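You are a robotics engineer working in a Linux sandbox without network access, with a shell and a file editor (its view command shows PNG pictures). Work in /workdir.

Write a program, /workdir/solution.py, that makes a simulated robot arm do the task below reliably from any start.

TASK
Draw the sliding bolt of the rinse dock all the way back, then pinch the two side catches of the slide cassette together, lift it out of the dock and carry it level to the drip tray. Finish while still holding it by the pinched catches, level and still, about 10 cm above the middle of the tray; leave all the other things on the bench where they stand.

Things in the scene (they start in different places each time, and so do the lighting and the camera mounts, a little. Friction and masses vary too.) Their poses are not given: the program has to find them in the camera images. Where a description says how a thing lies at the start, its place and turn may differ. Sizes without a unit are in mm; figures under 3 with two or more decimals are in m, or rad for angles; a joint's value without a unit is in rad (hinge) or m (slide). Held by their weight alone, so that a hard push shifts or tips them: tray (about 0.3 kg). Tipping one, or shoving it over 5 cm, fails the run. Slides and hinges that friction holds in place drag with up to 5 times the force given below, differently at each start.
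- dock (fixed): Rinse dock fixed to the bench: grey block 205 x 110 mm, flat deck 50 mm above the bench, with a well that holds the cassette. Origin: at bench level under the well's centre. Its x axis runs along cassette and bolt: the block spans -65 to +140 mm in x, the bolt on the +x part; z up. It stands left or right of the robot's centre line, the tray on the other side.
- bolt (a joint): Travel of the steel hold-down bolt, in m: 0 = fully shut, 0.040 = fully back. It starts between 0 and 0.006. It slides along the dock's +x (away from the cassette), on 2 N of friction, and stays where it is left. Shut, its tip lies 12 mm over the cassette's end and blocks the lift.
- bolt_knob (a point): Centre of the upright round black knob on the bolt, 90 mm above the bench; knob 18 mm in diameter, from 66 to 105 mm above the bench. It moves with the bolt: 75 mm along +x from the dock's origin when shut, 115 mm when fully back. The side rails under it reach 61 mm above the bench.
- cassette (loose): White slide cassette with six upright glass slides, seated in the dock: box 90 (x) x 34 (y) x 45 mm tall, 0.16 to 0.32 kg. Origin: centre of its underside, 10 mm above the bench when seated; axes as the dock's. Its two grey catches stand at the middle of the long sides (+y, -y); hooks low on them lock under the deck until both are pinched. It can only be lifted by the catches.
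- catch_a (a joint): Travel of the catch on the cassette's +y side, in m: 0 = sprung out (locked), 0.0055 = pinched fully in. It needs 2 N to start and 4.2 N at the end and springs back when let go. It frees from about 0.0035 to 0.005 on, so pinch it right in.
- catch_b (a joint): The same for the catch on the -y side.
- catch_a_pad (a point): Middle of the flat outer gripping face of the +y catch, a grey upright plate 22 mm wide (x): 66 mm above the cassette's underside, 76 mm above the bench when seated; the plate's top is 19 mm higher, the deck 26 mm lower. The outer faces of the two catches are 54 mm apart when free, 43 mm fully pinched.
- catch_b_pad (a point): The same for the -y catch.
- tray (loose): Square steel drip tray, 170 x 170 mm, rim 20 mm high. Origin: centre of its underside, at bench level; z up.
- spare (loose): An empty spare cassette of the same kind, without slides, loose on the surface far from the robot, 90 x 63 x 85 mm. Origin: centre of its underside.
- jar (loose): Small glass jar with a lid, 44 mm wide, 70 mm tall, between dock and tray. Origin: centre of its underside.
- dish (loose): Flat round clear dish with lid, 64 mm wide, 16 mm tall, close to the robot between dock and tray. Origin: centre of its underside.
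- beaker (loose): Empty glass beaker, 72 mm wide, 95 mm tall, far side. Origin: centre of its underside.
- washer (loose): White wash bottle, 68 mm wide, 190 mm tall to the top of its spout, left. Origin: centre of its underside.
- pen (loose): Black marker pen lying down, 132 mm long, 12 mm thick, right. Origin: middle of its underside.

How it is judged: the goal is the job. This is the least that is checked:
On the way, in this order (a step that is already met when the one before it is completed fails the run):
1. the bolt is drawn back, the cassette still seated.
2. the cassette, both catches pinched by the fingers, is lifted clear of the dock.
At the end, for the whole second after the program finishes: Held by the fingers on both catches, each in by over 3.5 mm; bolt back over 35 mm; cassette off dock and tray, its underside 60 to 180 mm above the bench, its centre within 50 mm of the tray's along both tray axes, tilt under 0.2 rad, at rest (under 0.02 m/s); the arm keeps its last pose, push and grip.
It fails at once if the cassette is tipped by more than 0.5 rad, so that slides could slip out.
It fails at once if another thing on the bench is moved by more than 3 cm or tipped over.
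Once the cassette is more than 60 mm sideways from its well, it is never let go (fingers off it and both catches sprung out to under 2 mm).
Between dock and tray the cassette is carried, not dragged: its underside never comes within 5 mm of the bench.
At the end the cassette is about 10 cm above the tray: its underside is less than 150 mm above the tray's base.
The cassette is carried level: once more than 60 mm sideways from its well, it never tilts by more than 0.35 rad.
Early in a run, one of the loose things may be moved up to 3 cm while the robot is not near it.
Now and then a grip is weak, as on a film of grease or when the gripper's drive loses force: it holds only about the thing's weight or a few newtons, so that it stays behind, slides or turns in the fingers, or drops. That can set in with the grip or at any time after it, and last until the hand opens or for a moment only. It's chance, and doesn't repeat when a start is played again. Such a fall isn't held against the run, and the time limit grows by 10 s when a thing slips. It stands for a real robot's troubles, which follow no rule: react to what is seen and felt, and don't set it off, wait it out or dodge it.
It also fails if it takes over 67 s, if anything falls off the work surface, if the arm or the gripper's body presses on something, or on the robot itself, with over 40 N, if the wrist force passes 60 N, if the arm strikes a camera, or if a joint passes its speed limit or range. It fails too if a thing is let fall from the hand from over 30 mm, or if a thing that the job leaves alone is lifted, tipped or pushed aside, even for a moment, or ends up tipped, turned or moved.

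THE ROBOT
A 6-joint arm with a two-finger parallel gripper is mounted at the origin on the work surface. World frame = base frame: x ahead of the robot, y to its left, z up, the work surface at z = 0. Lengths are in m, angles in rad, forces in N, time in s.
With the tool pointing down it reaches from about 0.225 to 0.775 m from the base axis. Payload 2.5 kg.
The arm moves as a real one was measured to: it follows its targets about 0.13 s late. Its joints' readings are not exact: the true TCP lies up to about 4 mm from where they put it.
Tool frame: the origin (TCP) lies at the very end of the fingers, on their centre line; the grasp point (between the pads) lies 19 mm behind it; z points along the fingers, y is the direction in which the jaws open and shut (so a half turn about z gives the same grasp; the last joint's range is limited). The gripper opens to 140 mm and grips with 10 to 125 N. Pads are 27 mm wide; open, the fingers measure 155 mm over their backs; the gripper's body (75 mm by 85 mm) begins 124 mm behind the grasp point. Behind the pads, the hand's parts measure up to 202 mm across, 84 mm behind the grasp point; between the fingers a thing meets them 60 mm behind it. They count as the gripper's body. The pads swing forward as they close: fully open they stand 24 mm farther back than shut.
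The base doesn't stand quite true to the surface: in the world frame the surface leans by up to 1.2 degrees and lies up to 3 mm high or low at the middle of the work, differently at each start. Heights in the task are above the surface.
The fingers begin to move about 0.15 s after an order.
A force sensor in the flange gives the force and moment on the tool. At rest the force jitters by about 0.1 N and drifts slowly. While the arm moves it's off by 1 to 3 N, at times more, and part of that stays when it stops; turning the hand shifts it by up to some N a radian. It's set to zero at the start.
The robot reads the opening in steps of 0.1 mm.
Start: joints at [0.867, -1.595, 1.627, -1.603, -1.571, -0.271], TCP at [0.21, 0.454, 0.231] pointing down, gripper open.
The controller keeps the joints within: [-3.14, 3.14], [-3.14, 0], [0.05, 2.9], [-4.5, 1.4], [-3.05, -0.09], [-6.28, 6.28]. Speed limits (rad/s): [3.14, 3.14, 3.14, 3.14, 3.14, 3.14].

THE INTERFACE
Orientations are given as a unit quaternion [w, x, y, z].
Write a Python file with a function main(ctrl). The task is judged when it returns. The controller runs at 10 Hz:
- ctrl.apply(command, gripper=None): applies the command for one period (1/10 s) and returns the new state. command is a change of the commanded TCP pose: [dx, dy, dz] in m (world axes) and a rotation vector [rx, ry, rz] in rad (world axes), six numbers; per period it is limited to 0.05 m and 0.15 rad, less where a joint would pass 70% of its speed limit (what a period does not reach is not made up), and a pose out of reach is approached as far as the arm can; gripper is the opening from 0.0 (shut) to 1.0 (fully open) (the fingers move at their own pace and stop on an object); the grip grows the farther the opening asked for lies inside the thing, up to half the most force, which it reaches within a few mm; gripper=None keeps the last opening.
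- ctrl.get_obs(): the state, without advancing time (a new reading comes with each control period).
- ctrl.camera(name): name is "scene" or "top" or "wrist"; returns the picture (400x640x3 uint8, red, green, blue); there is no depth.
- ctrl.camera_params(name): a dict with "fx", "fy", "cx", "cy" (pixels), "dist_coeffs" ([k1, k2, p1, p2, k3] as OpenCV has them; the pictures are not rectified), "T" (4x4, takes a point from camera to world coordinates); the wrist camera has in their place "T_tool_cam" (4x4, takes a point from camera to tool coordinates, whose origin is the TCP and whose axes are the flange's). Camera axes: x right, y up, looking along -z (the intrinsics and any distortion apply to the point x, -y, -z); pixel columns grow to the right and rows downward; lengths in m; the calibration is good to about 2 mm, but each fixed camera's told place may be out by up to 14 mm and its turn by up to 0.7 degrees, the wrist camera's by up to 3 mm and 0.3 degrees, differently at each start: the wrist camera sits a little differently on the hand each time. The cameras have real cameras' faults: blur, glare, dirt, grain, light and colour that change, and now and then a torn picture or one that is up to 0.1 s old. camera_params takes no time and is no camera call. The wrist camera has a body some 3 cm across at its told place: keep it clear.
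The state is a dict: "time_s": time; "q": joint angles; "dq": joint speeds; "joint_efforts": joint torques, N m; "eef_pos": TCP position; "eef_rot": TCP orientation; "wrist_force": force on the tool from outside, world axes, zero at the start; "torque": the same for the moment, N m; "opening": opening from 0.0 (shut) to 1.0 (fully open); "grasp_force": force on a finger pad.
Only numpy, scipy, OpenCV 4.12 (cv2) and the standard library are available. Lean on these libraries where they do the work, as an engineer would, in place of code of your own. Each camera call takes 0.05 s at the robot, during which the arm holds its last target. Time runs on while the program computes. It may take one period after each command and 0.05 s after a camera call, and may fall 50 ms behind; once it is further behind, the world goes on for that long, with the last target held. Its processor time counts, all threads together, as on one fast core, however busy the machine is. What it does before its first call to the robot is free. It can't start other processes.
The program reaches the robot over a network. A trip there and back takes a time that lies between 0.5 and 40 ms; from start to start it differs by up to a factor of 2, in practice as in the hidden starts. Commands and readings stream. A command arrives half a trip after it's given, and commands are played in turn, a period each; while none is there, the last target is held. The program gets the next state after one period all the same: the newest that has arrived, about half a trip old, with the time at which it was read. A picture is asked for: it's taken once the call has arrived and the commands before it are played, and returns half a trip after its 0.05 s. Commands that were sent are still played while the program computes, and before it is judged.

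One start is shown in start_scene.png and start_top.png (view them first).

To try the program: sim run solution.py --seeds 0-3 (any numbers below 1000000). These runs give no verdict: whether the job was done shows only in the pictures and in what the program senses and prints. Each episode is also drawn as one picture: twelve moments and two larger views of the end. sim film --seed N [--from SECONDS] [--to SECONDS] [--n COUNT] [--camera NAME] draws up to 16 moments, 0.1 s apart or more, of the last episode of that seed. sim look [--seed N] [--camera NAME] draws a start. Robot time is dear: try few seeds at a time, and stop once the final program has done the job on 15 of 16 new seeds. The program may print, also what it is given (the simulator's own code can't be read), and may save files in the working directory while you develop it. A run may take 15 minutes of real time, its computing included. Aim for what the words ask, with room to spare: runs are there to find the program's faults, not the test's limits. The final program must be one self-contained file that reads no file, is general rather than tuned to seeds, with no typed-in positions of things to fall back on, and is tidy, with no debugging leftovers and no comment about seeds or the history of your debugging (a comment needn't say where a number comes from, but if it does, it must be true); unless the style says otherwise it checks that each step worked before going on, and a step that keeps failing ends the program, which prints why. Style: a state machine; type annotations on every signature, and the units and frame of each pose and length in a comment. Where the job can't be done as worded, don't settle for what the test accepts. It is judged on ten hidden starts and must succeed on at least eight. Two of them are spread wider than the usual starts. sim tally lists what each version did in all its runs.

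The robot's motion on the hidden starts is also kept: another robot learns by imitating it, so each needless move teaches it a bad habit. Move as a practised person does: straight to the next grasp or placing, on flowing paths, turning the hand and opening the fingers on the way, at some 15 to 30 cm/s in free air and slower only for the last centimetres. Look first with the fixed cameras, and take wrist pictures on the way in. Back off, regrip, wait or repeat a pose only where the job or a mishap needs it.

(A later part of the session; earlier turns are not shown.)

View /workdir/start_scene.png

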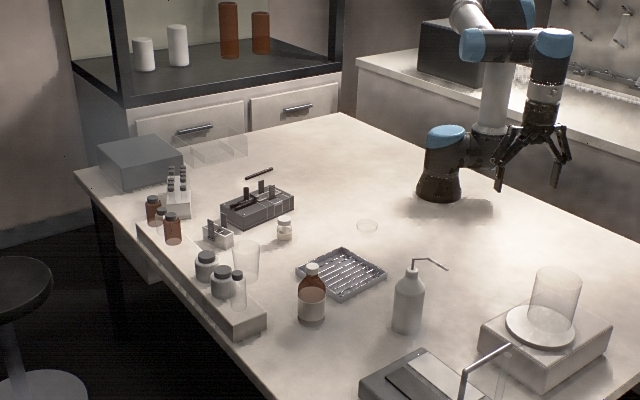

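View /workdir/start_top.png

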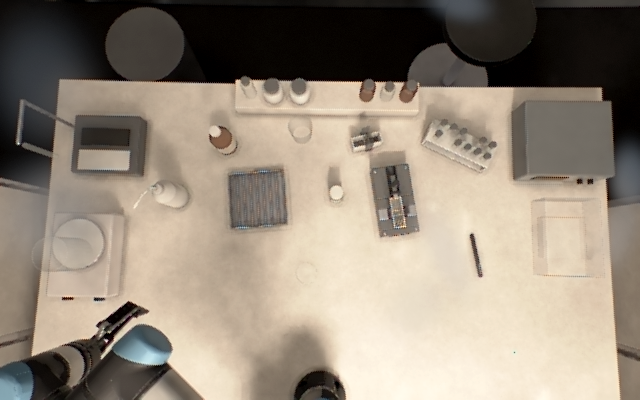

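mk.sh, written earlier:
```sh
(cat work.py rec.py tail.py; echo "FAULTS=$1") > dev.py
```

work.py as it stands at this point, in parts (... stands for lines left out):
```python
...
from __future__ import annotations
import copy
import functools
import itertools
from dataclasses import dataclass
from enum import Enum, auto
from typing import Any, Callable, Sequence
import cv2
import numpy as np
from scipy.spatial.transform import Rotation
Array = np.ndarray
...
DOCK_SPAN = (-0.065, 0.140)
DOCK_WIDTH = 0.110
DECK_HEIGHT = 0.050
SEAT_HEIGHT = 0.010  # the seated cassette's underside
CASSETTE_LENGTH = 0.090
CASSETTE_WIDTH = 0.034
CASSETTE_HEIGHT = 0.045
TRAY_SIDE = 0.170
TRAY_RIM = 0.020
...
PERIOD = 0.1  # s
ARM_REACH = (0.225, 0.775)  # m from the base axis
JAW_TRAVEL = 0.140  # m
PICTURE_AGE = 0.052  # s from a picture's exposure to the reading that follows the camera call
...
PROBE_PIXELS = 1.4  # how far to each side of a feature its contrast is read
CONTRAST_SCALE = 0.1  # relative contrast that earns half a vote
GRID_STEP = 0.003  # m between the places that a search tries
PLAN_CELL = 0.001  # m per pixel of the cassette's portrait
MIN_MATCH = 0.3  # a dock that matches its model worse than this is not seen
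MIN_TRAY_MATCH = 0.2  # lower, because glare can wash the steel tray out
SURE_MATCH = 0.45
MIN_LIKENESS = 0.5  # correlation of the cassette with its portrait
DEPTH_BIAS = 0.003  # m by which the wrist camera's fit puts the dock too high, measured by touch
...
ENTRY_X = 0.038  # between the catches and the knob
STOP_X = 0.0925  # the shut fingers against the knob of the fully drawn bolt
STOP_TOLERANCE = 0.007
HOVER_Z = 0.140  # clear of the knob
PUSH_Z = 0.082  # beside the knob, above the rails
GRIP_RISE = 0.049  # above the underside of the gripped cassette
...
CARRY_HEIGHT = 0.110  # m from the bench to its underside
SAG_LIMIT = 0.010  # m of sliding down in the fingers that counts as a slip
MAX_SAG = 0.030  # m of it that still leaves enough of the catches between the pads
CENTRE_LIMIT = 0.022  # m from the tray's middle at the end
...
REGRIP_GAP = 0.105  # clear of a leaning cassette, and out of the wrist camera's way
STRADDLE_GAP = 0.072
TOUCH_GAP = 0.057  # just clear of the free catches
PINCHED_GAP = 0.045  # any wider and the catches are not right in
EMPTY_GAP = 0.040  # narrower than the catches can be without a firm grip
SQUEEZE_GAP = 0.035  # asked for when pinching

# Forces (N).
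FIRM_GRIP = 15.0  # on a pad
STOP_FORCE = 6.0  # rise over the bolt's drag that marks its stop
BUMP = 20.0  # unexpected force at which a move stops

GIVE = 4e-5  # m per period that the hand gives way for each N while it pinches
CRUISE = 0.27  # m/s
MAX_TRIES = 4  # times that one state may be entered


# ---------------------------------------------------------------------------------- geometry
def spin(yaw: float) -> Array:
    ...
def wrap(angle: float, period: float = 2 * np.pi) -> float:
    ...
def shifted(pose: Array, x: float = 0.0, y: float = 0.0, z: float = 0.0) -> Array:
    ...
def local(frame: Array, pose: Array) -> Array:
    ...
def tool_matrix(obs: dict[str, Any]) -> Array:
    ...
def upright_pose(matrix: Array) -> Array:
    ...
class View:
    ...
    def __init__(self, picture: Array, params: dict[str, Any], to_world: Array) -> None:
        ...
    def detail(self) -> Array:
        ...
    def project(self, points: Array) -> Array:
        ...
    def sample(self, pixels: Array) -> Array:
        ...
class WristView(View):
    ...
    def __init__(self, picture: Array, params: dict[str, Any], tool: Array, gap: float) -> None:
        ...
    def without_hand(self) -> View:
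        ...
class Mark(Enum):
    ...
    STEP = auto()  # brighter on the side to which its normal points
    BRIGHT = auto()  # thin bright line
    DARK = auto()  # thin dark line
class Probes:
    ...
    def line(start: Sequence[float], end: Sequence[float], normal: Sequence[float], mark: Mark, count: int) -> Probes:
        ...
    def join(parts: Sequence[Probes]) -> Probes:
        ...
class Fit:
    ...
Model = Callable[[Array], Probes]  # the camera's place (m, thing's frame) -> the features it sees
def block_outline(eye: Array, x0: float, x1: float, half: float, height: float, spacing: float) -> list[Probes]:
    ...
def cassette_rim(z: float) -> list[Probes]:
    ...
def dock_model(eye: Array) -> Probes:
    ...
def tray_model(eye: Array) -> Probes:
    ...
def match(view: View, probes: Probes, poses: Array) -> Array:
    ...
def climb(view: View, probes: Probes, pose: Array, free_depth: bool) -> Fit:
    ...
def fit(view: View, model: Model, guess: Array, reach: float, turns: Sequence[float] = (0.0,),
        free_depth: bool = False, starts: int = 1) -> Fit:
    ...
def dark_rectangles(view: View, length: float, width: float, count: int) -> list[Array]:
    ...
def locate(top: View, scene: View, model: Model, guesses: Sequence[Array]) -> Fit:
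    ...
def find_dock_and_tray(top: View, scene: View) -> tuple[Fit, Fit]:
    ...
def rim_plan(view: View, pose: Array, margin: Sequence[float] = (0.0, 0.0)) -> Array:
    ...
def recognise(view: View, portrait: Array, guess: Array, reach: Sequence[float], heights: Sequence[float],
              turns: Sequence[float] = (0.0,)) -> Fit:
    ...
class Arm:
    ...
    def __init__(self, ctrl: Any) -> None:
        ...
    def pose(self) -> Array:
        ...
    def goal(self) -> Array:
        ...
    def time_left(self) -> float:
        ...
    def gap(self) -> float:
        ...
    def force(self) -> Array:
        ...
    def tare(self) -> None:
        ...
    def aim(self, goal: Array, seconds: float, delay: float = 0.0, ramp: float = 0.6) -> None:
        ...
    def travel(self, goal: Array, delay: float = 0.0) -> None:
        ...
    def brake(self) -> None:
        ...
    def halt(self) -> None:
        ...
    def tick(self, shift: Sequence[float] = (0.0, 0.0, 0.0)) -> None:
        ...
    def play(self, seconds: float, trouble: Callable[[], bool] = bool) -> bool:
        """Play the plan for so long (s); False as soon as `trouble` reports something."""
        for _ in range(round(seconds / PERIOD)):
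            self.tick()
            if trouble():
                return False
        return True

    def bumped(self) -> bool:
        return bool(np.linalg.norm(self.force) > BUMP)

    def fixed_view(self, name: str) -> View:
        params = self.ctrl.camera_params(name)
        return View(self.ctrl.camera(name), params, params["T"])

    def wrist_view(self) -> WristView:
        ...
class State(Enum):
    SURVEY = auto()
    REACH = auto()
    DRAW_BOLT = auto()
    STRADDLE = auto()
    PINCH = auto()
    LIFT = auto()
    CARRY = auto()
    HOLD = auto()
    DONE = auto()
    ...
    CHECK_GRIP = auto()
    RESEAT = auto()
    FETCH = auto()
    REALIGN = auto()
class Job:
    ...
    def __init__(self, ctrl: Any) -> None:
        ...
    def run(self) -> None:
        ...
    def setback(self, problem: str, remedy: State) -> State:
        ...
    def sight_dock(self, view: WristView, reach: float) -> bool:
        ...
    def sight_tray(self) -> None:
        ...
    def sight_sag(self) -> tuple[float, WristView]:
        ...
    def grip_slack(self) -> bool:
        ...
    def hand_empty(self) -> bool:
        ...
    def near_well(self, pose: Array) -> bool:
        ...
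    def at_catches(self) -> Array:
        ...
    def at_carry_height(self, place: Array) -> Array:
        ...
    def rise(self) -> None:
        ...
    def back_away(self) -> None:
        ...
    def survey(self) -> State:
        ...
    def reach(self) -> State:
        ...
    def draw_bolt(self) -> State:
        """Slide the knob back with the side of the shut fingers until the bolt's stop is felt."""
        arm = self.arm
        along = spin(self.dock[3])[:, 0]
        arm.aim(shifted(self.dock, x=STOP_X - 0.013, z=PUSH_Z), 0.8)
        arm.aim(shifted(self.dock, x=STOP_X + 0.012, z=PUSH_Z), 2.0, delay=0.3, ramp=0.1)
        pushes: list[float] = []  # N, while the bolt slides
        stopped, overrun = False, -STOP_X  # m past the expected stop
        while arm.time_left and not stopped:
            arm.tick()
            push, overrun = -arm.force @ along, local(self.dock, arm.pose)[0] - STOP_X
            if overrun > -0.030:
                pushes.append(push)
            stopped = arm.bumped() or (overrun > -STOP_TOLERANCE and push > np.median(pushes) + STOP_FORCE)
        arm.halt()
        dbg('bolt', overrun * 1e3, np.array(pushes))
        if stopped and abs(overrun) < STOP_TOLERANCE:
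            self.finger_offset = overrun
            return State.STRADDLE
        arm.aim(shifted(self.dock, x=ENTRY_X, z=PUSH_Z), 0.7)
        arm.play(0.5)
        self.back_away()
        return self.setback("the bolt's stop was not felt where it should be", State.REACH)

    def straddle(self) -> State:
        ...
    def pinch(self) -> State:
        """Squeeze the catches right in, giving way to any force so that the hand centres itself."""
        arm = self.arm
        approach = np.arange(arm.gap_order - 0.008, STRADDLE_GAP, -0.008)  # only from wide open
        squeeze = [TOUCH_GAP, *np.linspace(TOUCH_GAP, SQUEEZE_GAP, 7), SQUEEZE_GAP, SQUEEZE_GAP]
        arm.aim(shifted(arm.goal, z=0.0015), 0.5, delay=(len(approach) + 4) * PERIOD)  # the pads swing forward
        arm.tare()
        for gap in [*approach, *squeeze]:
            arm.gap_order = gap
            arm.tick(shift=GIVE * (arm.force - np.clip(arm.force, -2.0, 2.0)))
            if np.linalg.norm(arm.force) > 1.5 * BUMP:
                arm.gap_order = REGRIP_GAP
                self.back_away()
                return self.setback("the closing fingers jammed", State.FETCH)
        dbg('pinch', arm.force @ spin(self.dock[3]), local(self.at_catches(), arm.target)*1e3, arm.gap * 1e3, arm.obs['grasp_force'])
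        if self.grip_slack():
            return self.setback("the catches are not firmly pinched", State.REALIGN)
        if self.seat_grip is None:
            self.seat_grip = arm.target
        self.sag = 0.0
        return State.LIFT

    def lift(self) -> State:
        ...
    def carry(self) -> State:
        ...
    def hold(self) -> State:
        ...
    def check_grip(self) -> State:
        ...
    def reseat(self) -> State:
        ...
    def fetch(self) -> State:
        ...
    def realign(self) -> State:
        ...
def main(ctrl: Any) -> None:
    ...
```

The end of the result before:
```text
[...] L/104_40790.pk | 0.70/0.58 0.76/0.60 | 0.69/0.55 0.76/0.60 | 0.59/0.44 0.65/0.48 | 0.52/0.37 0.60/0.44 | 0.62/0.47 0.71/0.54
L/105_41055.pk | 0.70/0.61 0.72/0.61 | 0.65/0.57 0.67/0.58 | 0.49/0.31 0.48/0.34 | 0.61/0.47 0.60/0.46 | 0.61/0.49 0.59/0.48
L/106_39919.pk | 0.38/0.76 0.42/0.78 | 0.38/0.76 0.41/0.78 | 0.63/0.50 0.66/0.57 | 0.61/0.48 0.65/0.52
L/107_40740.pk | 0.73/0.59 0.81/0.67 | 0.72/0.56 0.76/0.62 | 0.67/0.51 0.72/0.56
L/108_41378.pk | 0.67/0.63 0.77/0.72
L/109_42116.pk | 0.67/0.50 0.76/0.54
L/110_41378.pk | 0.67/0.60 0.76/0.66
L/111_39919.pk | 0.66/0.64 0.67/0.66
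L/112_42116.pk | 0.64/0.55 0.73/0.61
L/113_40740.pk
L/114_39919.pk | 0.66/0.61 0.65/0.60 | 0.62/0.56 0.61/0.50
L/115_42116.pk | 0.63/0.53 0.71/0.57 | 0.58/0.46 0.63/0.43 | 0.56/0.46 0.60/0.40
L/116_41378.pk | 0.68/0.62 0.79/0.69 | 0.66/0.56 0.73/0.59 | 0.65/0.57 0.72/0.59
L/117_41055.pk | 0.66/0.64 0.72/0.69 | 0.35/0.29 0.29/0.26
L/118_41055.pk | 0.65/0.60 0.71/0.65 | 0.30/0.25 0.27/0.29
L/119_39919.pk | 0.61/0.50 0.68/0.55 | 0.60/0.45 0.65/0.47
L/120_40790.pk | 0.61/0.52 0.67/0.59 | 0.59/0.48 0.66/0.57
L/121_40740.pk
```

```bash
cd /workdir; sh mk.sh "{}"; sim run dev.py --seeds 6-11 | grep -v 'fault\|drawn' | sed 's/Fit(pose=array//g'
```

```text
seed 6: ran (12.54 s, 0.39 s of it while the program computed)
  peaks (forces smoothed over 0.04 s; joint_speed as a share of its limit): {'wrist_N': 21.57, 'joint_speed': 0.19}
  printed:
    0.4 survey ([ 0.6,  0.1,  0. , -0.1]), score=0.5551804381531554) ([ 0.61, -0.29,  0.  , -0.04]), score=0.7190263411578011)
    2.3 dock [ 6.88  6.19  2.4  -4.  ] 0.53
    2.9 dock [-0.97 -1.27 -2.4   4.  ] 0.54
    3.5 dock [ 0.27  0.19  6.   -4.  ] 0.51
    5.5 bolt 1.46 [ 7.51  6.8   7.54  7.73  7.49  7.51  7.73  7.45  7.61  7.65  7.85 14.67]
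    6.6 tray top [23.2 -1.8  0.   4. ] 0.73 0.72
    6.7 dock [ 0.32 -0.92 -3.6   4.  ] 0.69
    7.7 pinch [ 0.66  1.43 -1.02] [-0.03  0.02  3.38  0.  ] 36.59 42.34
    8.7 held [ 0. -2.  0.  0.] 0.57 0.57 36.59 42.37
    11.1 held [-0. -2.  0.  0.] 0.53 0.53 36.59 42.36
    11.1 tray [  -3.64   -2.55 -158.72   32.13] 0.64
    Done: the cassette is held level over the tray.
    saved L/125_44865.pk
seed 7: ran (12.98 s, 0.33 s of it while the program computed)
  peaks (forces smoothed over 0.04 s; joint_speed as a share of its limit): {'wrist_N': 28.3, 'joint_speed': 0.24}
  printed:
    0.4 survey ([ 0.45, -0.21,  0.  , -0.21]), score=0.5711656050248579) ([0.57, 0.21, 0.  , 0.13]), score=0.68878454320571)
    2.8 dock [ 3.78  3.06 -4.8   0.  ] 0.56
    3.4 dock [-2.25  2.57  4.8  -4.  ] 0.6
    4.0 dock [ 1.93 -4.67 -4.8  12.  ] 0.54
    5.8 bolt -1.07 [ 5.38  5.01  5.01  4.94  5.55  4.66  5.24  5.39  6.1  18.24]
    6.9 tray top [-14.2  -7.6   0.   -4. ] 0.69 0.69
    7.0 dock [-0.42  1.17  2.4  -8.  ] 0.64
    8.0 pinch [ 0.08  0.52 -1.77] [-0.01  0.    3.1   0.  ] 36.59 42.46
    9.1 held [ 0.06 -0.25 -3.    0.  ] 0.72 0.73 36.59 42.4
    11.6 held [ 1. -0.  0.  0.] 0.77 0.77 36.59 42.39
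    11.6 tray [   3.66    5.91 -158.75  364.93] 0.79
    Done: the cassette is held level over the tray.
    saved L/122_37671.pk
seed 8: ran (12.62 s, 0.41 s of it while the program computed)
  peaks (forces smoothed over 0.04 s; joint_speed as a share of its limit): {'wrist_N': 31.04, 'joint_speed': 0.17}
  printed:
    0.4 survey ([0.5 , 0.29, 0.  , 0.23]), score=0.5407518163903967) ([ 0.55, -0.31,  0.  , -0.04]), score=0.7091375799740062)
    1.6 dock [-0.51  8.76  2.4  -4.  ] 0.46
    2.2 dock [1.26 0.12 0.   0.  ] 0.51
    2.8 dock [-0.41  0.25  1.2   8.  ] 0.5
    4.8 bolt 1.02 [ 9.91  9.17  9.52 10.16 10.62 10.89  9.7   9.97  9.84 10.83 13.16 23.46]
    5.9 tray top [ 15.    2.6   0.  -12. ] 0.68 0.71
    6.0 dock [-0.56 -0.34 -3.6  -4.  ] 0.71
    7.0 pinch [ 1.12  0.11 -0.04] [-0.02  0.    2.29  0.  ] 36.59 42.88
    8.0 held [1. 0. 0. 0.] 0.79 0.79 36.59 42.41
    11.2 held [0. 0. 0. 0.] 0.75 0.75 36.59 42.39
    11.2 tray [  15.58   -1.53 -158.6  -293.32] 0.66
    Done: the cassette is held level over the tray.
    saved L/123_43787.pk
seed 9: ran (12.4 s, 0.29 s of it while the program computed)
  peaks (forces smoothed over 0.04 s; joint_speed as a share of its limit): {'wrist_N': 17.68, 'joint_speed': 0.2}
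  printed:
    0.4 survey ([ 0.56, -0.08,  0.  ,  0.21]), score=0.4382804771522423) ([0.46, 0.25, 0.  , 0.15]), score=0.5554135266472312)
    2.6 dock [-8.67 -4.49 -1.2  15.  ] 0.57
    3.2 dock [  2.51  -8.64   1.2  -20.  ] 0.45
    3.8 dock [-3.8   7.59  2.4  23.  ] 0.46
    5.6 bolt -0.75 [ 4.53  4.89  4.23  5.09  4.97  5.17  5.29  4.56  4.69 12.23]
    6.7 tray top [19.2  7.6  0.   0. ] 0.55 0.56
    6.7 dock [-0.74  0.54 -3.6  -8.  ] 0.61
    7.7 pinch [ 0.94  3.47 -0.25] [-0.11  0.47  2.75  0.  ] 36.59 43.44
    8.8 held [-0.95 -2.25 -3.    0.  ] 0.71 0.71 36.59 43.3
    11.0 held [ 0. -2.  0.  0.] 0.73 0.73 36.59 43.28
    11.0 tray [   1.45    4.06 -158.8   -56.01] 0.7
    Done: the cassette is held level over the tray.
    saved L/124_42962.pk
seed 10: ran (12.52 s, 0.29 s of it while the program computed)
  peaks (forces smoothed over 0.04 s; joint_speed as a share of its limit): {'wrist_N': 23.25, 'joint_speed': 0.17}
  printed:
    0.4 survey ([ 0.61,  0.24,  0.  , -0.29]), score=0.5072821084555094) ([ 0.55, -0.21,  0.  ,  0.14]), score=0.7427434360279757)
    2.0 dock [-0.03  2.9  -2.4  16.  ] 0.59
    2.6 dock [ 1.87 -0.21  1.2  -4.  ] 0.67
    3.1 dock [-1.08  0.02  2.4   8.  ] 0.62
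    5.2 bolt 2.55 [ 8.63  7.96  8.59  8.71  7.97  8.58  8.9   8.76  8.86  8.51  8.88  9.12 18.26]
    6.3 tray top [  6.  -19.4   0.   -4. ] 0.75 0.74
    6.4 dock [-0.26 -0.05 -2.4  -4.  ] 0.77
    7.4 pinch [ 0.43 -0.54  3.01] [-0.   -0.    1.99  0.  ] 36.71 45.49
    8.4 held [ 0.01  0.75 -3.    0.  ] 0.82 0.83 36.71 44.9
    11.1 held [1. 1. 0. 0.] 0.55 0.55 36.71 44.89
    11.1 tray [  12.09   -7.72 -158.75  407.13] 0.67
    Done: the cassette is held level over the tray.
    saved L/127_45185.pk
seed 11: ran (12.12 s, 0.28 s of it while the program computed)
  peaks (forces smoothed over 0.04 s; joint_speed as a share of its limit): {'wrist_N': 30.4, 'joint_speed': 0.23}
  printed:
    0.4 survey ([ 0.33,  0.28,  0.  , -0.37]), score=0.4594518488103693) ([ 0.41, -0.2 ,  0.  , -0.15]), score=0.30645045112161073)
    1.7 dock [12.84  8.17 -7.2   0.  ] 0.45
    2.2 dock [-1.15 -0.28  2.4   4.  ] 0.53
    2.8 dock [-0.01  0.15 -2.4   0.  ] 0.5
    4.9 bolt 2.61 [13.95 11.49 12.58 12.22 12.7  12.54 12.18 11.76 12.3  12.77 11.71 12.28 21.55]
    6.0 tray top [-8.2 25.8  0.   0. ] 0.5 0.31
    6.1 dock [-0.09  0.44 -1.2  -8.  ] 0.67
    7.1 pinch [ 0.03  5.11 -0.22] [-0.1   0.25  2.19  0.  ] 36.59 44.43
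    8.1 held [-0. -3.  0.  0.] 0.52 0.52 36.59 44.25
    10.7 held [-0.99 -3.25 -3.    0.  ] 0.68 0.69 36.59 44.23
    10.7 tray [   0.55   -4.11 -158.78  237.61] 0.68
    Done: the cassette is held level over the tray.
    saved L/126_39042.pk
6 run
```

```bash
cd /workdir; python3 - <<'E'
import re
s=open('work.py').read()
s=s.replace("stopped = arm.bumped() or (overrun","stopped = arm.bumped(JAM) or (overrun").replace("if np.linalg.norm(arm.force) > 1.5 * BUMP:","if arm.bumped(JAM):")
s=s.replace('''    def bumped(self) -> bool:
        return bool(np.linalg.norm(self.force) > BUMP)''','''    def bumped(self, limit: float = BUMP) -> bool:
        """Whether the force on the tool is over `limit` (N)."""
        return bool(np.linalg.norm(self.force) > limit)''')
s=s.replace("BUMP = 20.0  # unexpected force at which a move stops\n","BUMP = 20.0  # at which a move through free air stops\nJAM = 28.0  # at which a push or a pinch stops\n")
open('work.py','w').write(s)
open('solution.py','w').write(''.join(l for l in s.splitlines(True) if 'dbg(' not in l))
import pickle,numpy as np,cv2
im=np.full((600,1400,3),255,np.uint8)
for j,f in enumerate(('L/122_37671.pk','L/123_43787.pk')):
    L=pickle.load(open(f,'rb'))['log']; t=np.array([o['time_s'] for _,_,o in L]); p=np.array([o['eef_pos'] for _,_,o in L]); v=np.linalg.norm(np.diff(p,axis=0),axis=1)/np.diff(t)
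    g=np.array([o['opening']*.14 for _,_,o in L])
    for x,y,c in ((t[1:],v,(0,0,255)),(t,p[:,2],(255,0,0)),(t,g,(0,150,0))): cv2.polylines(im,[np.c_[x*110,290+300*j-y*800].astype(np.int32)],False,c,2)
    print(v.max())
cv2.imwrite('a.png',im)
E
sim tally | tail -4; sed -n '1,/^# -.* geometry/p;/^# -.* motion/,$p' solution.py; awk 'length>125' solution.py
```

View /workdir/a.png

```text
0.2980269651917171
0.27438713315130564
version 7, dev.py: 6 runs, on seeds 0-5; peak wrist force 61 N, highest fall 0 mm, largest shift of a thing to be left alone 0 mm
version 8, dev.py: 4 runs, on seeds 2-5; peak wrist force 46 N, highest fall 2 mm, largest shift of a thing to be left alone 0 mm
version 9, dev.py: 6 runs, on seeds 6-11; peak wrist force 31 N, highest fall 0 mm, largest shift of a thing to be left alone 0 mm
The program as it stands hasn't run.
"""Draw back the rinse dock's bolt, pinch the cassette's catches and carry it over the drip tray.

Lengths are in m, angles in rad, forces in N, times in s. A pose is [x, y, z, yaw] of an upright
thing, or of the TCP with the tool pointing down, in the world frame unless a comment says otherwise.
"""
from __future__ import annotations

import copy
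import functools
import itertools
from dataclasses import dataclass
from enum import Enum, auto
from typing import Any, Callable, Sequence

import cv2
import numpy as np
from scipy.spatial.transform import Rotation

Array = np.ndarray

# The things (m). Heights are above the bench; x is along the dock, from the centre of its well.
DOCK_SPAN = (-0.065, 0.140)
DOCK_WIDTH = 0.110
DECK_HEIGHT = 0.050
SEAT_HEIGHT = 0.010  # the seated cassette's underside
CASSETTE_LENGTH = 0.090
CASSETTE_WIDTH = 0.034
CASSETTE_HEIGHT = 0.045
TRAY_SIDE = 0.170
TRAY_RIM = 0.020

# The robot.
PERIOD = 0.1  # s
ARM_REACH = (0.225, 0.775)  # m from the base axis
JAW_TRAVEL = 0.140  # m
PICTURE_AGE = 0.052  # s from a picture's exposure to the reading that follows the camera call

# Vision.
PROBE_PIXELS = 1.4  # how far to each side of a feature its contrast is read
CONTRAST_SCALE = 0.1  # relative contrast that earns half a vote
GRID_STEP = 0.003  # m between the places that a search tries
PLAN_CELL = 0.001  # m per pixel of the cassette's portrait
MIN_MATCH = 0.3  # a dock that matches its model worse than this is not seen
MIN_TRAY_MATCH = 0.2  # lower, because glare can wash the steel tray out
SURE_MATCH = 0.45
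MIN_LIKENESS = 0.5  # correlation of the cassette with its portrait
DEPTH_BIAS = 0.003  # m by which the wrist camera's fit puts the dock too high, measured by touch

# Places of the TCP (m): x in the dock's frame, z above the bench.
ENTRY_X = 0.038  # between the catches and the knob
STOP_X = 0.0925  # the shut fingers against the knob of the fully drawn bolt
STOP_TOLERANCE = 0.007
HOVER_Z = 0.140  # clear of the knob
PUSH_Z = 0.082  # beside the knob, above the rails
GRIP_RISE = 0.049  # above the underside of the gripped cassette

# The carried cassette.
CARRY_HEIGHT = 0.110  # m from the bench to its underside
SAG_LIMIT = 0.010  # m of sliding down in the fingers that counts as a slip
MAX_SAG = 0.030  # m of it that still leaves enough of the catches between the pads
CENTRE_LIMIT = 0.022  # m from the tray's middle at the end

# Jaw openings (m).
REGRIP_GAP = 0.105  # clear of a leaning cassette, and out of the wrist camera's way
STRADDLE_GAP = 0.072
TOUCH_GAP = 0.057  # just clear of the free catches
PINCHED_GAP = 0.045  # any wider and the catches are not right in
EMPTY_GAP = 0.040  # narrower than the catches can be without a firm grip
SQUEEZE_GAP = 0.035  # asked for when pinching

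# Forces (N).
FIRM_GRIP = 15.0  # on a pad
STOP_FORCE = 6.0  # rise over the bolt's drag that marks its stop
BUMP = 20.0  # at which a move through free air stops
JAM = 28.0  # at which a push or a pinch stops

GIVE = 4e-5  # m per period that the hand gives way for each N while it pinches
CRUISE = 0.27  # m/s
MAX_TRIES = 4  # times that one state may be entered


# ---------------------------------------------------------------------------------- geometry
# ------------------------------------------------------------------------------------ motion


class Arm:
    """Plays a plan of TCP steps. Strokes that are added to the plan overlap, so that they blend."""

    def __init__(self, ctrl: Any) -> None:
        self.ctrl = ctrl
        self.obs = ctrl.get_obs()
        self.target = upright_pose(tool_matrix(self.obs))  # world pose last commanded
        self.plan = np.zeros((0, 4))  # change of that pose in each coming period
        self.last_step = np.zeros(4)
        self.gap_order = self.gap  # m
        self.force_zero = np.zeros(3)  # N, world axes

    @property
    def pose(self) -> Array:
        """World pose of the TCP as read."""
        return upright_pose(tool_matrix(self.obs))

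    @property
    def goal(self) -> Array:
        """World pose at which the plan ends."""
        return self.target + self.plan.sum(axis=0)

    @property
    def time_left(self) -> float:
        """Until the plan ends (s)."""
        return len(self.plan) * PERIOD

    @property
    def gap(self) -> float:
        """Jaw opening as read (m)."""
        return self.obs["opening"] * JAW_TRAVEL

    @property
    def force(self) -> Array:
        """Force on the tool since the last tare (N, world axes)."""
        return self.obs["wrist_force"] - self.force_zero

    def tare(self) -> None:
        self.force_zero = np.array(self.obs["wrist_force"])

    def aim(self, goal: Array, seconds: float, delay: float = 0.0, ramp: float = 0.6) -> None:
        """Add a smooth stroke, `delay` s from now, after which the plan ends at the world pose `goal`."""
        change = goal - self.goal
        change[3] = wrap(change[3])
        first, count = max(round(delay / PERIOD), 0), max(round(seconds / PERIOD), 1)
        times = (np.arange(count) + 0.5) * PERIOD
        speeds = np.sin(np.pi / 2 * np.minimum(np.minimum(times, times[::-1]) / min(ramp, seconds / 2), 1.0)) ** 1.5
        self.plan = np.vstack([self.plan, np.zeros((max(first + count - len(self.plan), 0), 4))])
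        self.plan[first:first + count] += np.outer(speeds / speeds.sum(), change)

    def travel(self, goal: Array, delay: float = 0.0) -> None:
        """Aim at the world pose `goal` at cruising speed."""
        change = goal - self.goal
        self.aim(goal, max(np.linalg.norm(change[:3]) / CRUISE, abs(wrap(change[3])) / 1.0) + 0.55, delay)

    def brake(self) -> None:
        """Replace the plan by a quick, smooth stop."""
        self.plan = np.outer([0.6, 0.25], self.last_step)

    def halt(self) -> None:
        """Replace the plan by a step back to where the arm is, which takes the load off what it has met."""
        self.plan = np.append((self.pose - self.target)[:3], 0.0)[None]

    def tick(self, shift: Sequence[float] = (0.0, 0.0, 0.0)) -> None:
        """Play one period of the plan, plus a `shift` (m, world axes)."""
        step = self.plan[:1].sum(axis=0) + [*shift, 0.0]
        self.plan, self.last_step, self.target = self.plan[1:], step, self.target + step
        self.obs = self.ctrl.apply([*step[:3], 0.0, 0.0, step[3]], self.gap_order / JAW_TRAVEL)

    def play(self, seconds: float, trouble: Callable[[], bool] = bool) -> bool:
        """Play the plan for so long (s); False as soon as `trouble` reports something."""
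        for _ in range(round(seconds / PERIOD)):
            self.tick()
            if trouble():
                return False
        return True

    def bumped(self, limit: float = BUMP) -> bool:
        """Whether the force on the tool is over `limit` (N)."""
        return bool(np.linalg.norm(self.force) > limit)

    def fixed_view(self, name: str) -> View:
        params = self.ctrl.camera_params(name)
        return View(self.ctrl.camera(name), params, params["T"])

    def wrist_view(self) -> WristView:
        """A wrist picture, with the hand's pose at its exposure interpolated between two readings."""
        before = self.ctrl.get_obs()
        picture = self.ctrl.camera("wrist")
        self.obs = self.ctrl.get_obs()
        share = max(1 - PICTURE_AGE / max(self.obs["time_s"] - before["time_s"], 1e-3), 0.0)
        tool = (1 - share) * tool_matrix(before) + share * tool_matrix(self.obs)
        return WristView(picture, self.ctrl.camera_params("wrist"), tool, self.gap)


# ------------------------------------------------------------------------------------- the job


class State(Enum):
    SURVEY = auto()
    REACH = auto()
    DRAW_BOLT = auto()
    STRADDLE = auto()
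    PINCH = auto()
    LIFT = auto()
    CARRY = auto()
    HOLD = auto()
    DONE = auto()
    # Only after a mishap:
    CHECK_GRIP = auto()
    RESEAT = auto()
    FETCH = auto()
    REALIGN = auto()


class Job:
    """The state machine. Each state is a method that does its step, checks it and returns the next state."""

    def __init__(self, ctrl: Any) -> None:
        self.arm = Arm(ctrl)
        self.dock = np.zeros(4)  # world pose
        self.tray = np.zeros(4)  # world pose
        self.surveyed_dock = self.surveyed_tray = Fit(np.zeros(4), 0.0)  # as the top camera has them
        self.cassette = np.zeros(4)  # world pose at which it stands, or is expected to
        self.portrait = np.zeros((0, 0), np.float32)  # the cassette's look from above
        self.finger_offset = 0.0  # m along the hand's x, from where the camera puts a thing to where the fingers find it
        self.seat_grip: Array | None = None  # world pose of the TCP gripping the seated cassette
        self.sag = 0.0  # m that the cassette has slid down in the fingers
        self.problem = ""

    def run(self) -> None:
        state, visits = State.SURVEY, dict.fromkeys(State, 0)
        while state is not State.DONE:
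            visits[state] += 1
            if visits[state] > MAX_TRIES:
                print(f"Giving up after {MAX_TRIES} tries at {state.name}: {self.problem}.")
                return
            state = getattr(self, state.name.lower())()
        print("Done: the cassette is held level over the tray.")

    def setback(self, problem: str, remedy: State) -> State:
        self.problem = problem
        print(f"{self.arm.obs['time_s']:.1f} s: {problem}; next: {remedy.name}.")
        return remedy

    # What is seen and felt.

    def sight_dock(self, view: WristView, reach: float) -> bool:
        """Update the dock's pose from a wrist view, searching within `reach` (m); False if it is not seen."""
        found = fit(view.without_hand(), dock_model, shifted(self.dock, z=DEPTH_BIAS), reach,
                    turns=(-0.035, 0.0, 0.035), free_depth=True, starts=3)
        if found.score > MIN_MATCH:
            self.dock = shifted(found.pose, z=-DEPTH_BIAS)
        return found.score > MIN_MATCH

    def sight_tray(self) -> None:
        """Refresh the tray's pose with the top camera, less the error which that camera made on the dock."""
        first = self.surveyed_tray
        found = fit(self.arm.fixed_view("top"), tray_model, first.pose, 0.039, turns=(-0.1, 0.0, 0.1))
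        self.tray = (found if found.score > 0.7 * first.score else first).pose.copy()
        self.tray[:2] += (self.dock - self.surveyed_dock.pose)[:2]

    def sight_sag(self) -> tuple[float, WristView]:
        """How far (m) the held cassette has slid down in the fingers, and the view that shows it."""
        view = self.arm.wrist_view()
        gripped = shifted(view.hand, x=-self.finger_offset, z=-GRIP_RISE)
        unmoved = recognise(view, self.portrait, shifted(gripped, z=-self.sag), (0.005, 0.004), (-0.006, 0.0, 0.006))
        slid = recognise(view, self.portrait, gripped, (0.016, 0.004), np.arange(-0.039, 0.001, 0.003))
        if slid.score > max(unmoved.score + 0.08, MIN_LIKENESS):
            return gripped[2] - slid.pose[2], view
        return self.sag, view

    def grip_slack(self) -> bool:
        return self.arm.obs["grasp_force"] < FIRM_GRIP or self.arm.gap > PINCHED_GAP

    def hand_empty(self) -> bool:
        return self.arm.obs["grasp_force"] < 0.5 * FIRM_GRIP and self.arm.gap < EMPTY_GAP

    def near_well(self, pose: Array) -> bool:
        """Whether the world pose is over the dock's well."""
        return bool(np.linalg.norm((pose - self.dock)[:2]) < 0.03)

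    # Places for the TCP, as world poses.

    def at_catches(self) -> Array:
        return shifted(self.cassette, x=self.finger_offset, z=GRIP_RISE)

    def at_carry_height(self, place: Array) -> Array:
        """Above the world pose `place`, with the hand turned as it is."""
        return np.array([place[0], place[1], CARRY_HEIGHT + GRIP_RISE + self.sag, self.arm.goal[3]])

    def rise(self) -> None:
        """Add to the plan whatever it lacks of the carrying height."""
        raised = self.at_carry_height(self.arm.goal)
        self.arm.aim(raised, 0.4 + abs(raised[2] - self.arm.goal[2]) / 0.1)

    def back_away(self) -> None:
        """Rise clear of whatever the fingers have met."""
        self.arm.halt()
        self.arm.aim(shifted(self.arm.goal, z=0.06), 0.7)
        self.arm.play(self.arm.time_left)

    # The states.

    def survey(self) -> State:
        """Find the dock and the tray with the fixed cameras."""
        dock, tray = find_dock_and_tray(self.arm.fixed_view("top"), self.arm.fixed_view("scene"))
        if dock.score < MIN_MATCH or tray.score < MIN_TRAY_MATCH:
            return self.setback("the fixed cameras do not show the dock and the tray clearly", State.SURVEY)
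        self.surveyed_dock, self.surveyed_tray, self.dock = dock, tray, dock.pose
        return State.REACH

    def reach(self) -> State:
        """Bring the shut fingers down between the catches and the knob, guided by the wrist camera."""
        arm = self.arm
        arm.gap_order = 0.0
        above = shifted(self.dock, x=ENTRY_X, z=HOVER_Z)
        arm.travel(np.array([above[0], above[1], max(arm.goal[2], above[2]), above[3]]))
        arm.aim(above, 1.1, delay=arm.time_left - 1.0)
        arm.play(arm.time_left - 1.0)
        seen = False
        for until_next_look in (0.5, 0.0):
            seen |= self.sight_dock(arm.wrist_view(), 0.048)
            arm.aim(shifted(self.dock, x=ENTRY_X, z=HOVER_Z), max(arm.time_left - 0.2, 0.5))
            arm.play(until_next_look)
        if not seen:
            arm.play(arm.time_left)
            return self.setback("the wrist camera does not show the dock", State.REACH)
        arm.aim(shifted(self.dock, x=ENTRY_X, z=PUSH_Z), 0.9, delay=0.1)
        arm.play(0.5)
        self.sight_dock(arm.wrist_view(), 0.024)
        arm.aim(shifted(self.dock, x=ENTRY_X, z=PUSH_Z), 0.4)
        arm.tare()
        if not arm.play(arm.time_left - 0.2, arm.bumped):
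            self.back_away()
            return self.setback("the fingers met something on the way down to the knob", State.REACH)
        return State.DRAW_BOLT

    def draw_bolt(self) -> State:
        """Slide the knob back with the side of the shut fingers until the bolt's stop is felt."""
        arm = self.arm
        along = spin(self.dock[3])[:, 0]
        arm.aim(shifted(self.dock, x=STOP_X - 0.013, z=PUSH_Z), 0.8)
        arm.aim(shifted(self.dock, x=STOP_X + 0.012, z=PUSH_Z), 2.0, delay=0.3, ramp=0.1)
        pushes: list[float] = []  # N, while the bolt slides
        stopped, overrun = False, -STOP_X  # m past the expected stop
        while arm.time_left and not stopped:
            arm.tick()
            push, overrun = -arm.force @ along, local(self.dock, arm.pose)[0] - STOP_X
            if overrun > -0.030:
                pushes.append(push)
            stopped = arm.bumped(JAM) or (overrun > -STOP_TOLERANCE and push > np.median(pushes) + STOP_FORCE)
        arm.halt()
        if stopped and abs(overrun) < STOP_TOLERANCE:
            self.finger_offset = overrun
            return State.STRADDLE
        arm.aim(shifted(self.dock, x=ENTRY_X, z=PUSH_Z), 0.7)
        arm.play(0.5)
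        self.back_away()
        return self.setback("the bolt's stop was not felt where it should be", State.REACH)

    def straddle(self) -> State:
        """Open the fingers and slide them back and down, to either side of the catches."""
        arm = self.arm
        arm.gap_order = STRADDLE_GAP
        self.cassette = shifted(self.dock, z=SEAT_HEIGHT)
        arm.aim(shifted(self.dock, x=self.finger_offset, z=PUSH_Z), 0.9)
        arm.aim(self.at_catches(), 0.6, delay=0.4)
        arm.play(0.4)
        if not arm.play(arm.time_left, arm.bumped):
            self.back_away()
            return self.setback("the fingers met something beside the catches", State.REACH)
        self.sight_tray()
        view = arm.wrist_view()
        self.sight_dock(view, 0.009)
        self.cassette = shifted(self.dock, z=SEAT_HEIGHT)
        self.portrait = rim_plan(view, self.cassette)
        arm.aim(self.at_catches(), 0.2)
        return State.PINCH

    def pinch(self) -> State:
        """Squeeze the catches right in, giving way to any force so that the hand centres itself."""
        arm = self.arm
        approach = np.arange(arm.gap_order - 0.008, STRADDLE_GAP, -0.008)  # only from wide open
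        squeeze = [TOUCH_GAP, *np.linspace(TOUCH_GAP, SQUEEZE_GAP, 7), SQUEEZE_GAP, SQUEEZE_GAP]
        arm.aim(shifted(arm.goal, z=0.0015), 0.5, delay=(len(approach) + 4) * PERIOD)  # the pads swing forward
        arm.tare()
        for gap in [*approach, *squeeze]:
            arm.gap_order = gap
            arm.tick(shift=GIVE * (arm.force - np.clip(arm.force, -2.0, 2.0)))
            if arm.bumped(JAM):
                arm.gap_order = REGRIP_GAP
                self.back_away()
                return self.setback("the closing fingers jammed", State.FETCH)
        if self.grip_slack():
            return self.setback("the catches are not firmly pinched", State.REALIGN)
        if self.seat_grip is None:
            self.seat_grip = arm.target
        self.sag = 0.0
        return State.LIFT

    def lift(self) -> State:
        """Ease the cassette off its seat, raise it straight up, and see that it comes along."""
        arm = self.arm
        start = arm.target
        arm.aim(shifted(start, z=0.008), 0.6)
        arm.aim(self.at_carry_height(start), 1.2, delay=0.3)
        if not arm.play(1.0, lambda: self.grip_slack() or arm.force[2] < -BUMP):
            if self.grip_slack():
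                return self.setback("the grip went slack in the lift", State.CHECK_GRIP)
            arm.halt()
            arm.aim(start, 0.3)
            arm.play(0.3)
            arm.gap_order = STRADDLE_GAP
            arm.play(0.4)
            self.back_away()
            return self.setback("something holds the cassette down", State.REACH)
        sag, _ = self.sight_sag()
        if sag > SAG_LIMIT:
            return self.setback("the cassette slid in the fingers in the lift", State.CHECK_GRIP)
        return State.CARRY

    def carry(self) -> State:
        """Carry the cassette level to its place over the tray, feeling the grip all the way."""
        arm = self.arm
        self.rise()
        arm.travel(self.at_carry_height(self.tray), delay=arm.time_left - 0.4)
        if not arm.play(arm.time_left + 0.2, self.grip_slack):
            return self.setback("the grip went slack on the way", State.CHECK_GRIP)
        return State.HOLD

    def hold(self) -> State:
        """With the arm at rest, check the grip and that the cassette is over the tray's middle."""
        arm = self.arm
        sag, view = self.sight_sag()
        tray = fit(view.without_hand(), tray_model, self.tray, 0.045, turns=(-0.06, 0.0, 0.06), starts=2)
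        if not arm.play(PERIOD, self.grip_slack) or sag > self.sag + SAG_LIMIT:
            return self.setback("the cassette is not held as it was", State.CHECK_GRIP)
        if tray.score > SURE_MATCH and np.linalg.norm((tray.pose - view.hand)[:2]) > CENTRE_LIMIT:
            self.tray = tray.pose
            return self.setback("the tray is not where it was", State.CARRY)
        return State.DONE

    def check_grip(self) -> State:
        """Stop, and tell a cassette that has left the hand from a grip that still gives or holds again."""
        arm = self.arm
        arm.brake()
        sags = []
        for _ in range(2):
            if not arm.play(0.3, self.hand_empty):
                return self.setback("the cassette has left the hand", State.FETCH)
            self.sag, _ = self.sight_sag()
            sags.append(self.sag)
        still_sliding = sags[1] > sags[0]
        if self.grip_slack() or still_sliding or self.sag > (SAG_LIMIT if self.near_well(arm.pose) else MAX_SAG):
            return self.setback("the grip does not hold", State.RESEAT)
        return self.setback("the grip holds again", State.CARRY)

    def reseat(self) -> State:
        """Put the cassette back in the dock, the only place where it may be let go for a fresh grip."""
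        arm = self.arm
        above = shifted(self.seat_grip, z=self.sag + DECK_HEIGHT)
        if np.linalg.norm((arm.target - above)[:2]) > 0.005:
            self.rise()
            arm.travel(np.array([*above[:2], arm.goal[2], above[3]]), delay=arm.time_left - 0.4)
        if arm.goal[2] > above[2]:
            arm.aim(above, 0.7, delay=arm.time_left - 0.2)
        arm.aim(self.seat_grip, abs(arm.goal[2] - self.seat_grip[2]) / 0.016, delay=arm.time_left, ramp=0.1)
        while arm.time_left and not (self.near_well(arm.pose) and arm.force[2] > STOP_FORCE):
            if self.hand_empty():
                return self.setback("the cassette has left the hand", State.FETCH)
            arm.tick()
        arm.halt()
        self.cassette = shifted(arm.pose, x=-self.finger_offset, z=-GRIP_RISE - self.sag)
        return State.REALIGN

    def fetch(self) -> State:
        """Find the cassette under the place where it left the hand, and bring the open fingers over it."""
        arm = self.arm
        arm.brake()
        arm.gap_order, self.sag = REGRIP_GAP, 0.0
        if self.near_well(arm.goal):  # seated, or perched on its hooks
            guess, reach = shifted(self.dock, z=SEAT_HEIGHT), (0.012, 0.016)
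            heights, turns = np.arange(0.0, 0.041, 0.005), (0.0,)
        else:  # on the bench or in the tray
            guess, reach = arm.goal * [1, 1, 0, 1], (0.06, 0.08)
            heights, turns = (0.0, 0.008), np.arange(-0.7, 0.71, 0.04)
        arm.aim(np.array([*guess[:2], max(arm.goal[2], HOVER_Z), guess[3]]), 0.6)
        arm.play(arm.time_left + 0.1)
        found = recognise(arm.wrist_view(), self.portrait, guess, reach, heights, turns)
        if found.score < MIN_LIKENESS:
            return self.setback("no upright cassette is seen under the hand", State.FETCH)
        self.cassette = found.pose
        arm.travel(shifted(self.at_catches(), z=0.045))
        arm.play(arm.time_left - 0.3)
        return State.REALIGN

    def realign(self) -> State:
        """With the fingers open, take a close look at the standing cassette and line up with its catches."""
        arm = self.arm
        arm.gap_order = REGRIP_GAP
        arm.play(0.4)
        found = recognise(arm.wrist_view(), self.portrait, self.cassette, (0.014, 0.016), np.arange(-0.024, 0.025, 0.004),
                          turns=(-0.06, -0.03, 0.0, 0.03, 0.06))
        if found.score > MIN_LIKENESS:
            self.cassette = found.pose
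            grip = self.at_catches()
            arm.tare()
            arm.aim(np.array([*grip[:2], arm.goal[2], grip[3]]), 0.3)
            arm.aim(grip, 0.3 + abs(arm.goal[2] - grip[2]) / 0.035, ramp=0.3)
            if arm.play(arm.time_left, lambda: arm.force[2] > STOP_FORCE):
                if self.near_well(found.pose):  # one that leans in the well is stood up as the fingers close
                    self.cassette = shifted(self.dock, z=found.pose[2] - self.dock[2])
                    arm.aim(self.at_catches(), 0.7)
                return State.PINCH
        self.back_away()
        return self.setback("the fingers could not be lined up with the catches", State.FETCH)


def main(ctrl: Any) -> None:
    Job(ctrl).run()
            pad = [(x, s * y, back + z) for x in (-0.015, 0.015) for y in (half - 0.001, half + 0.009) for z in (0.002, -0.070)]
```

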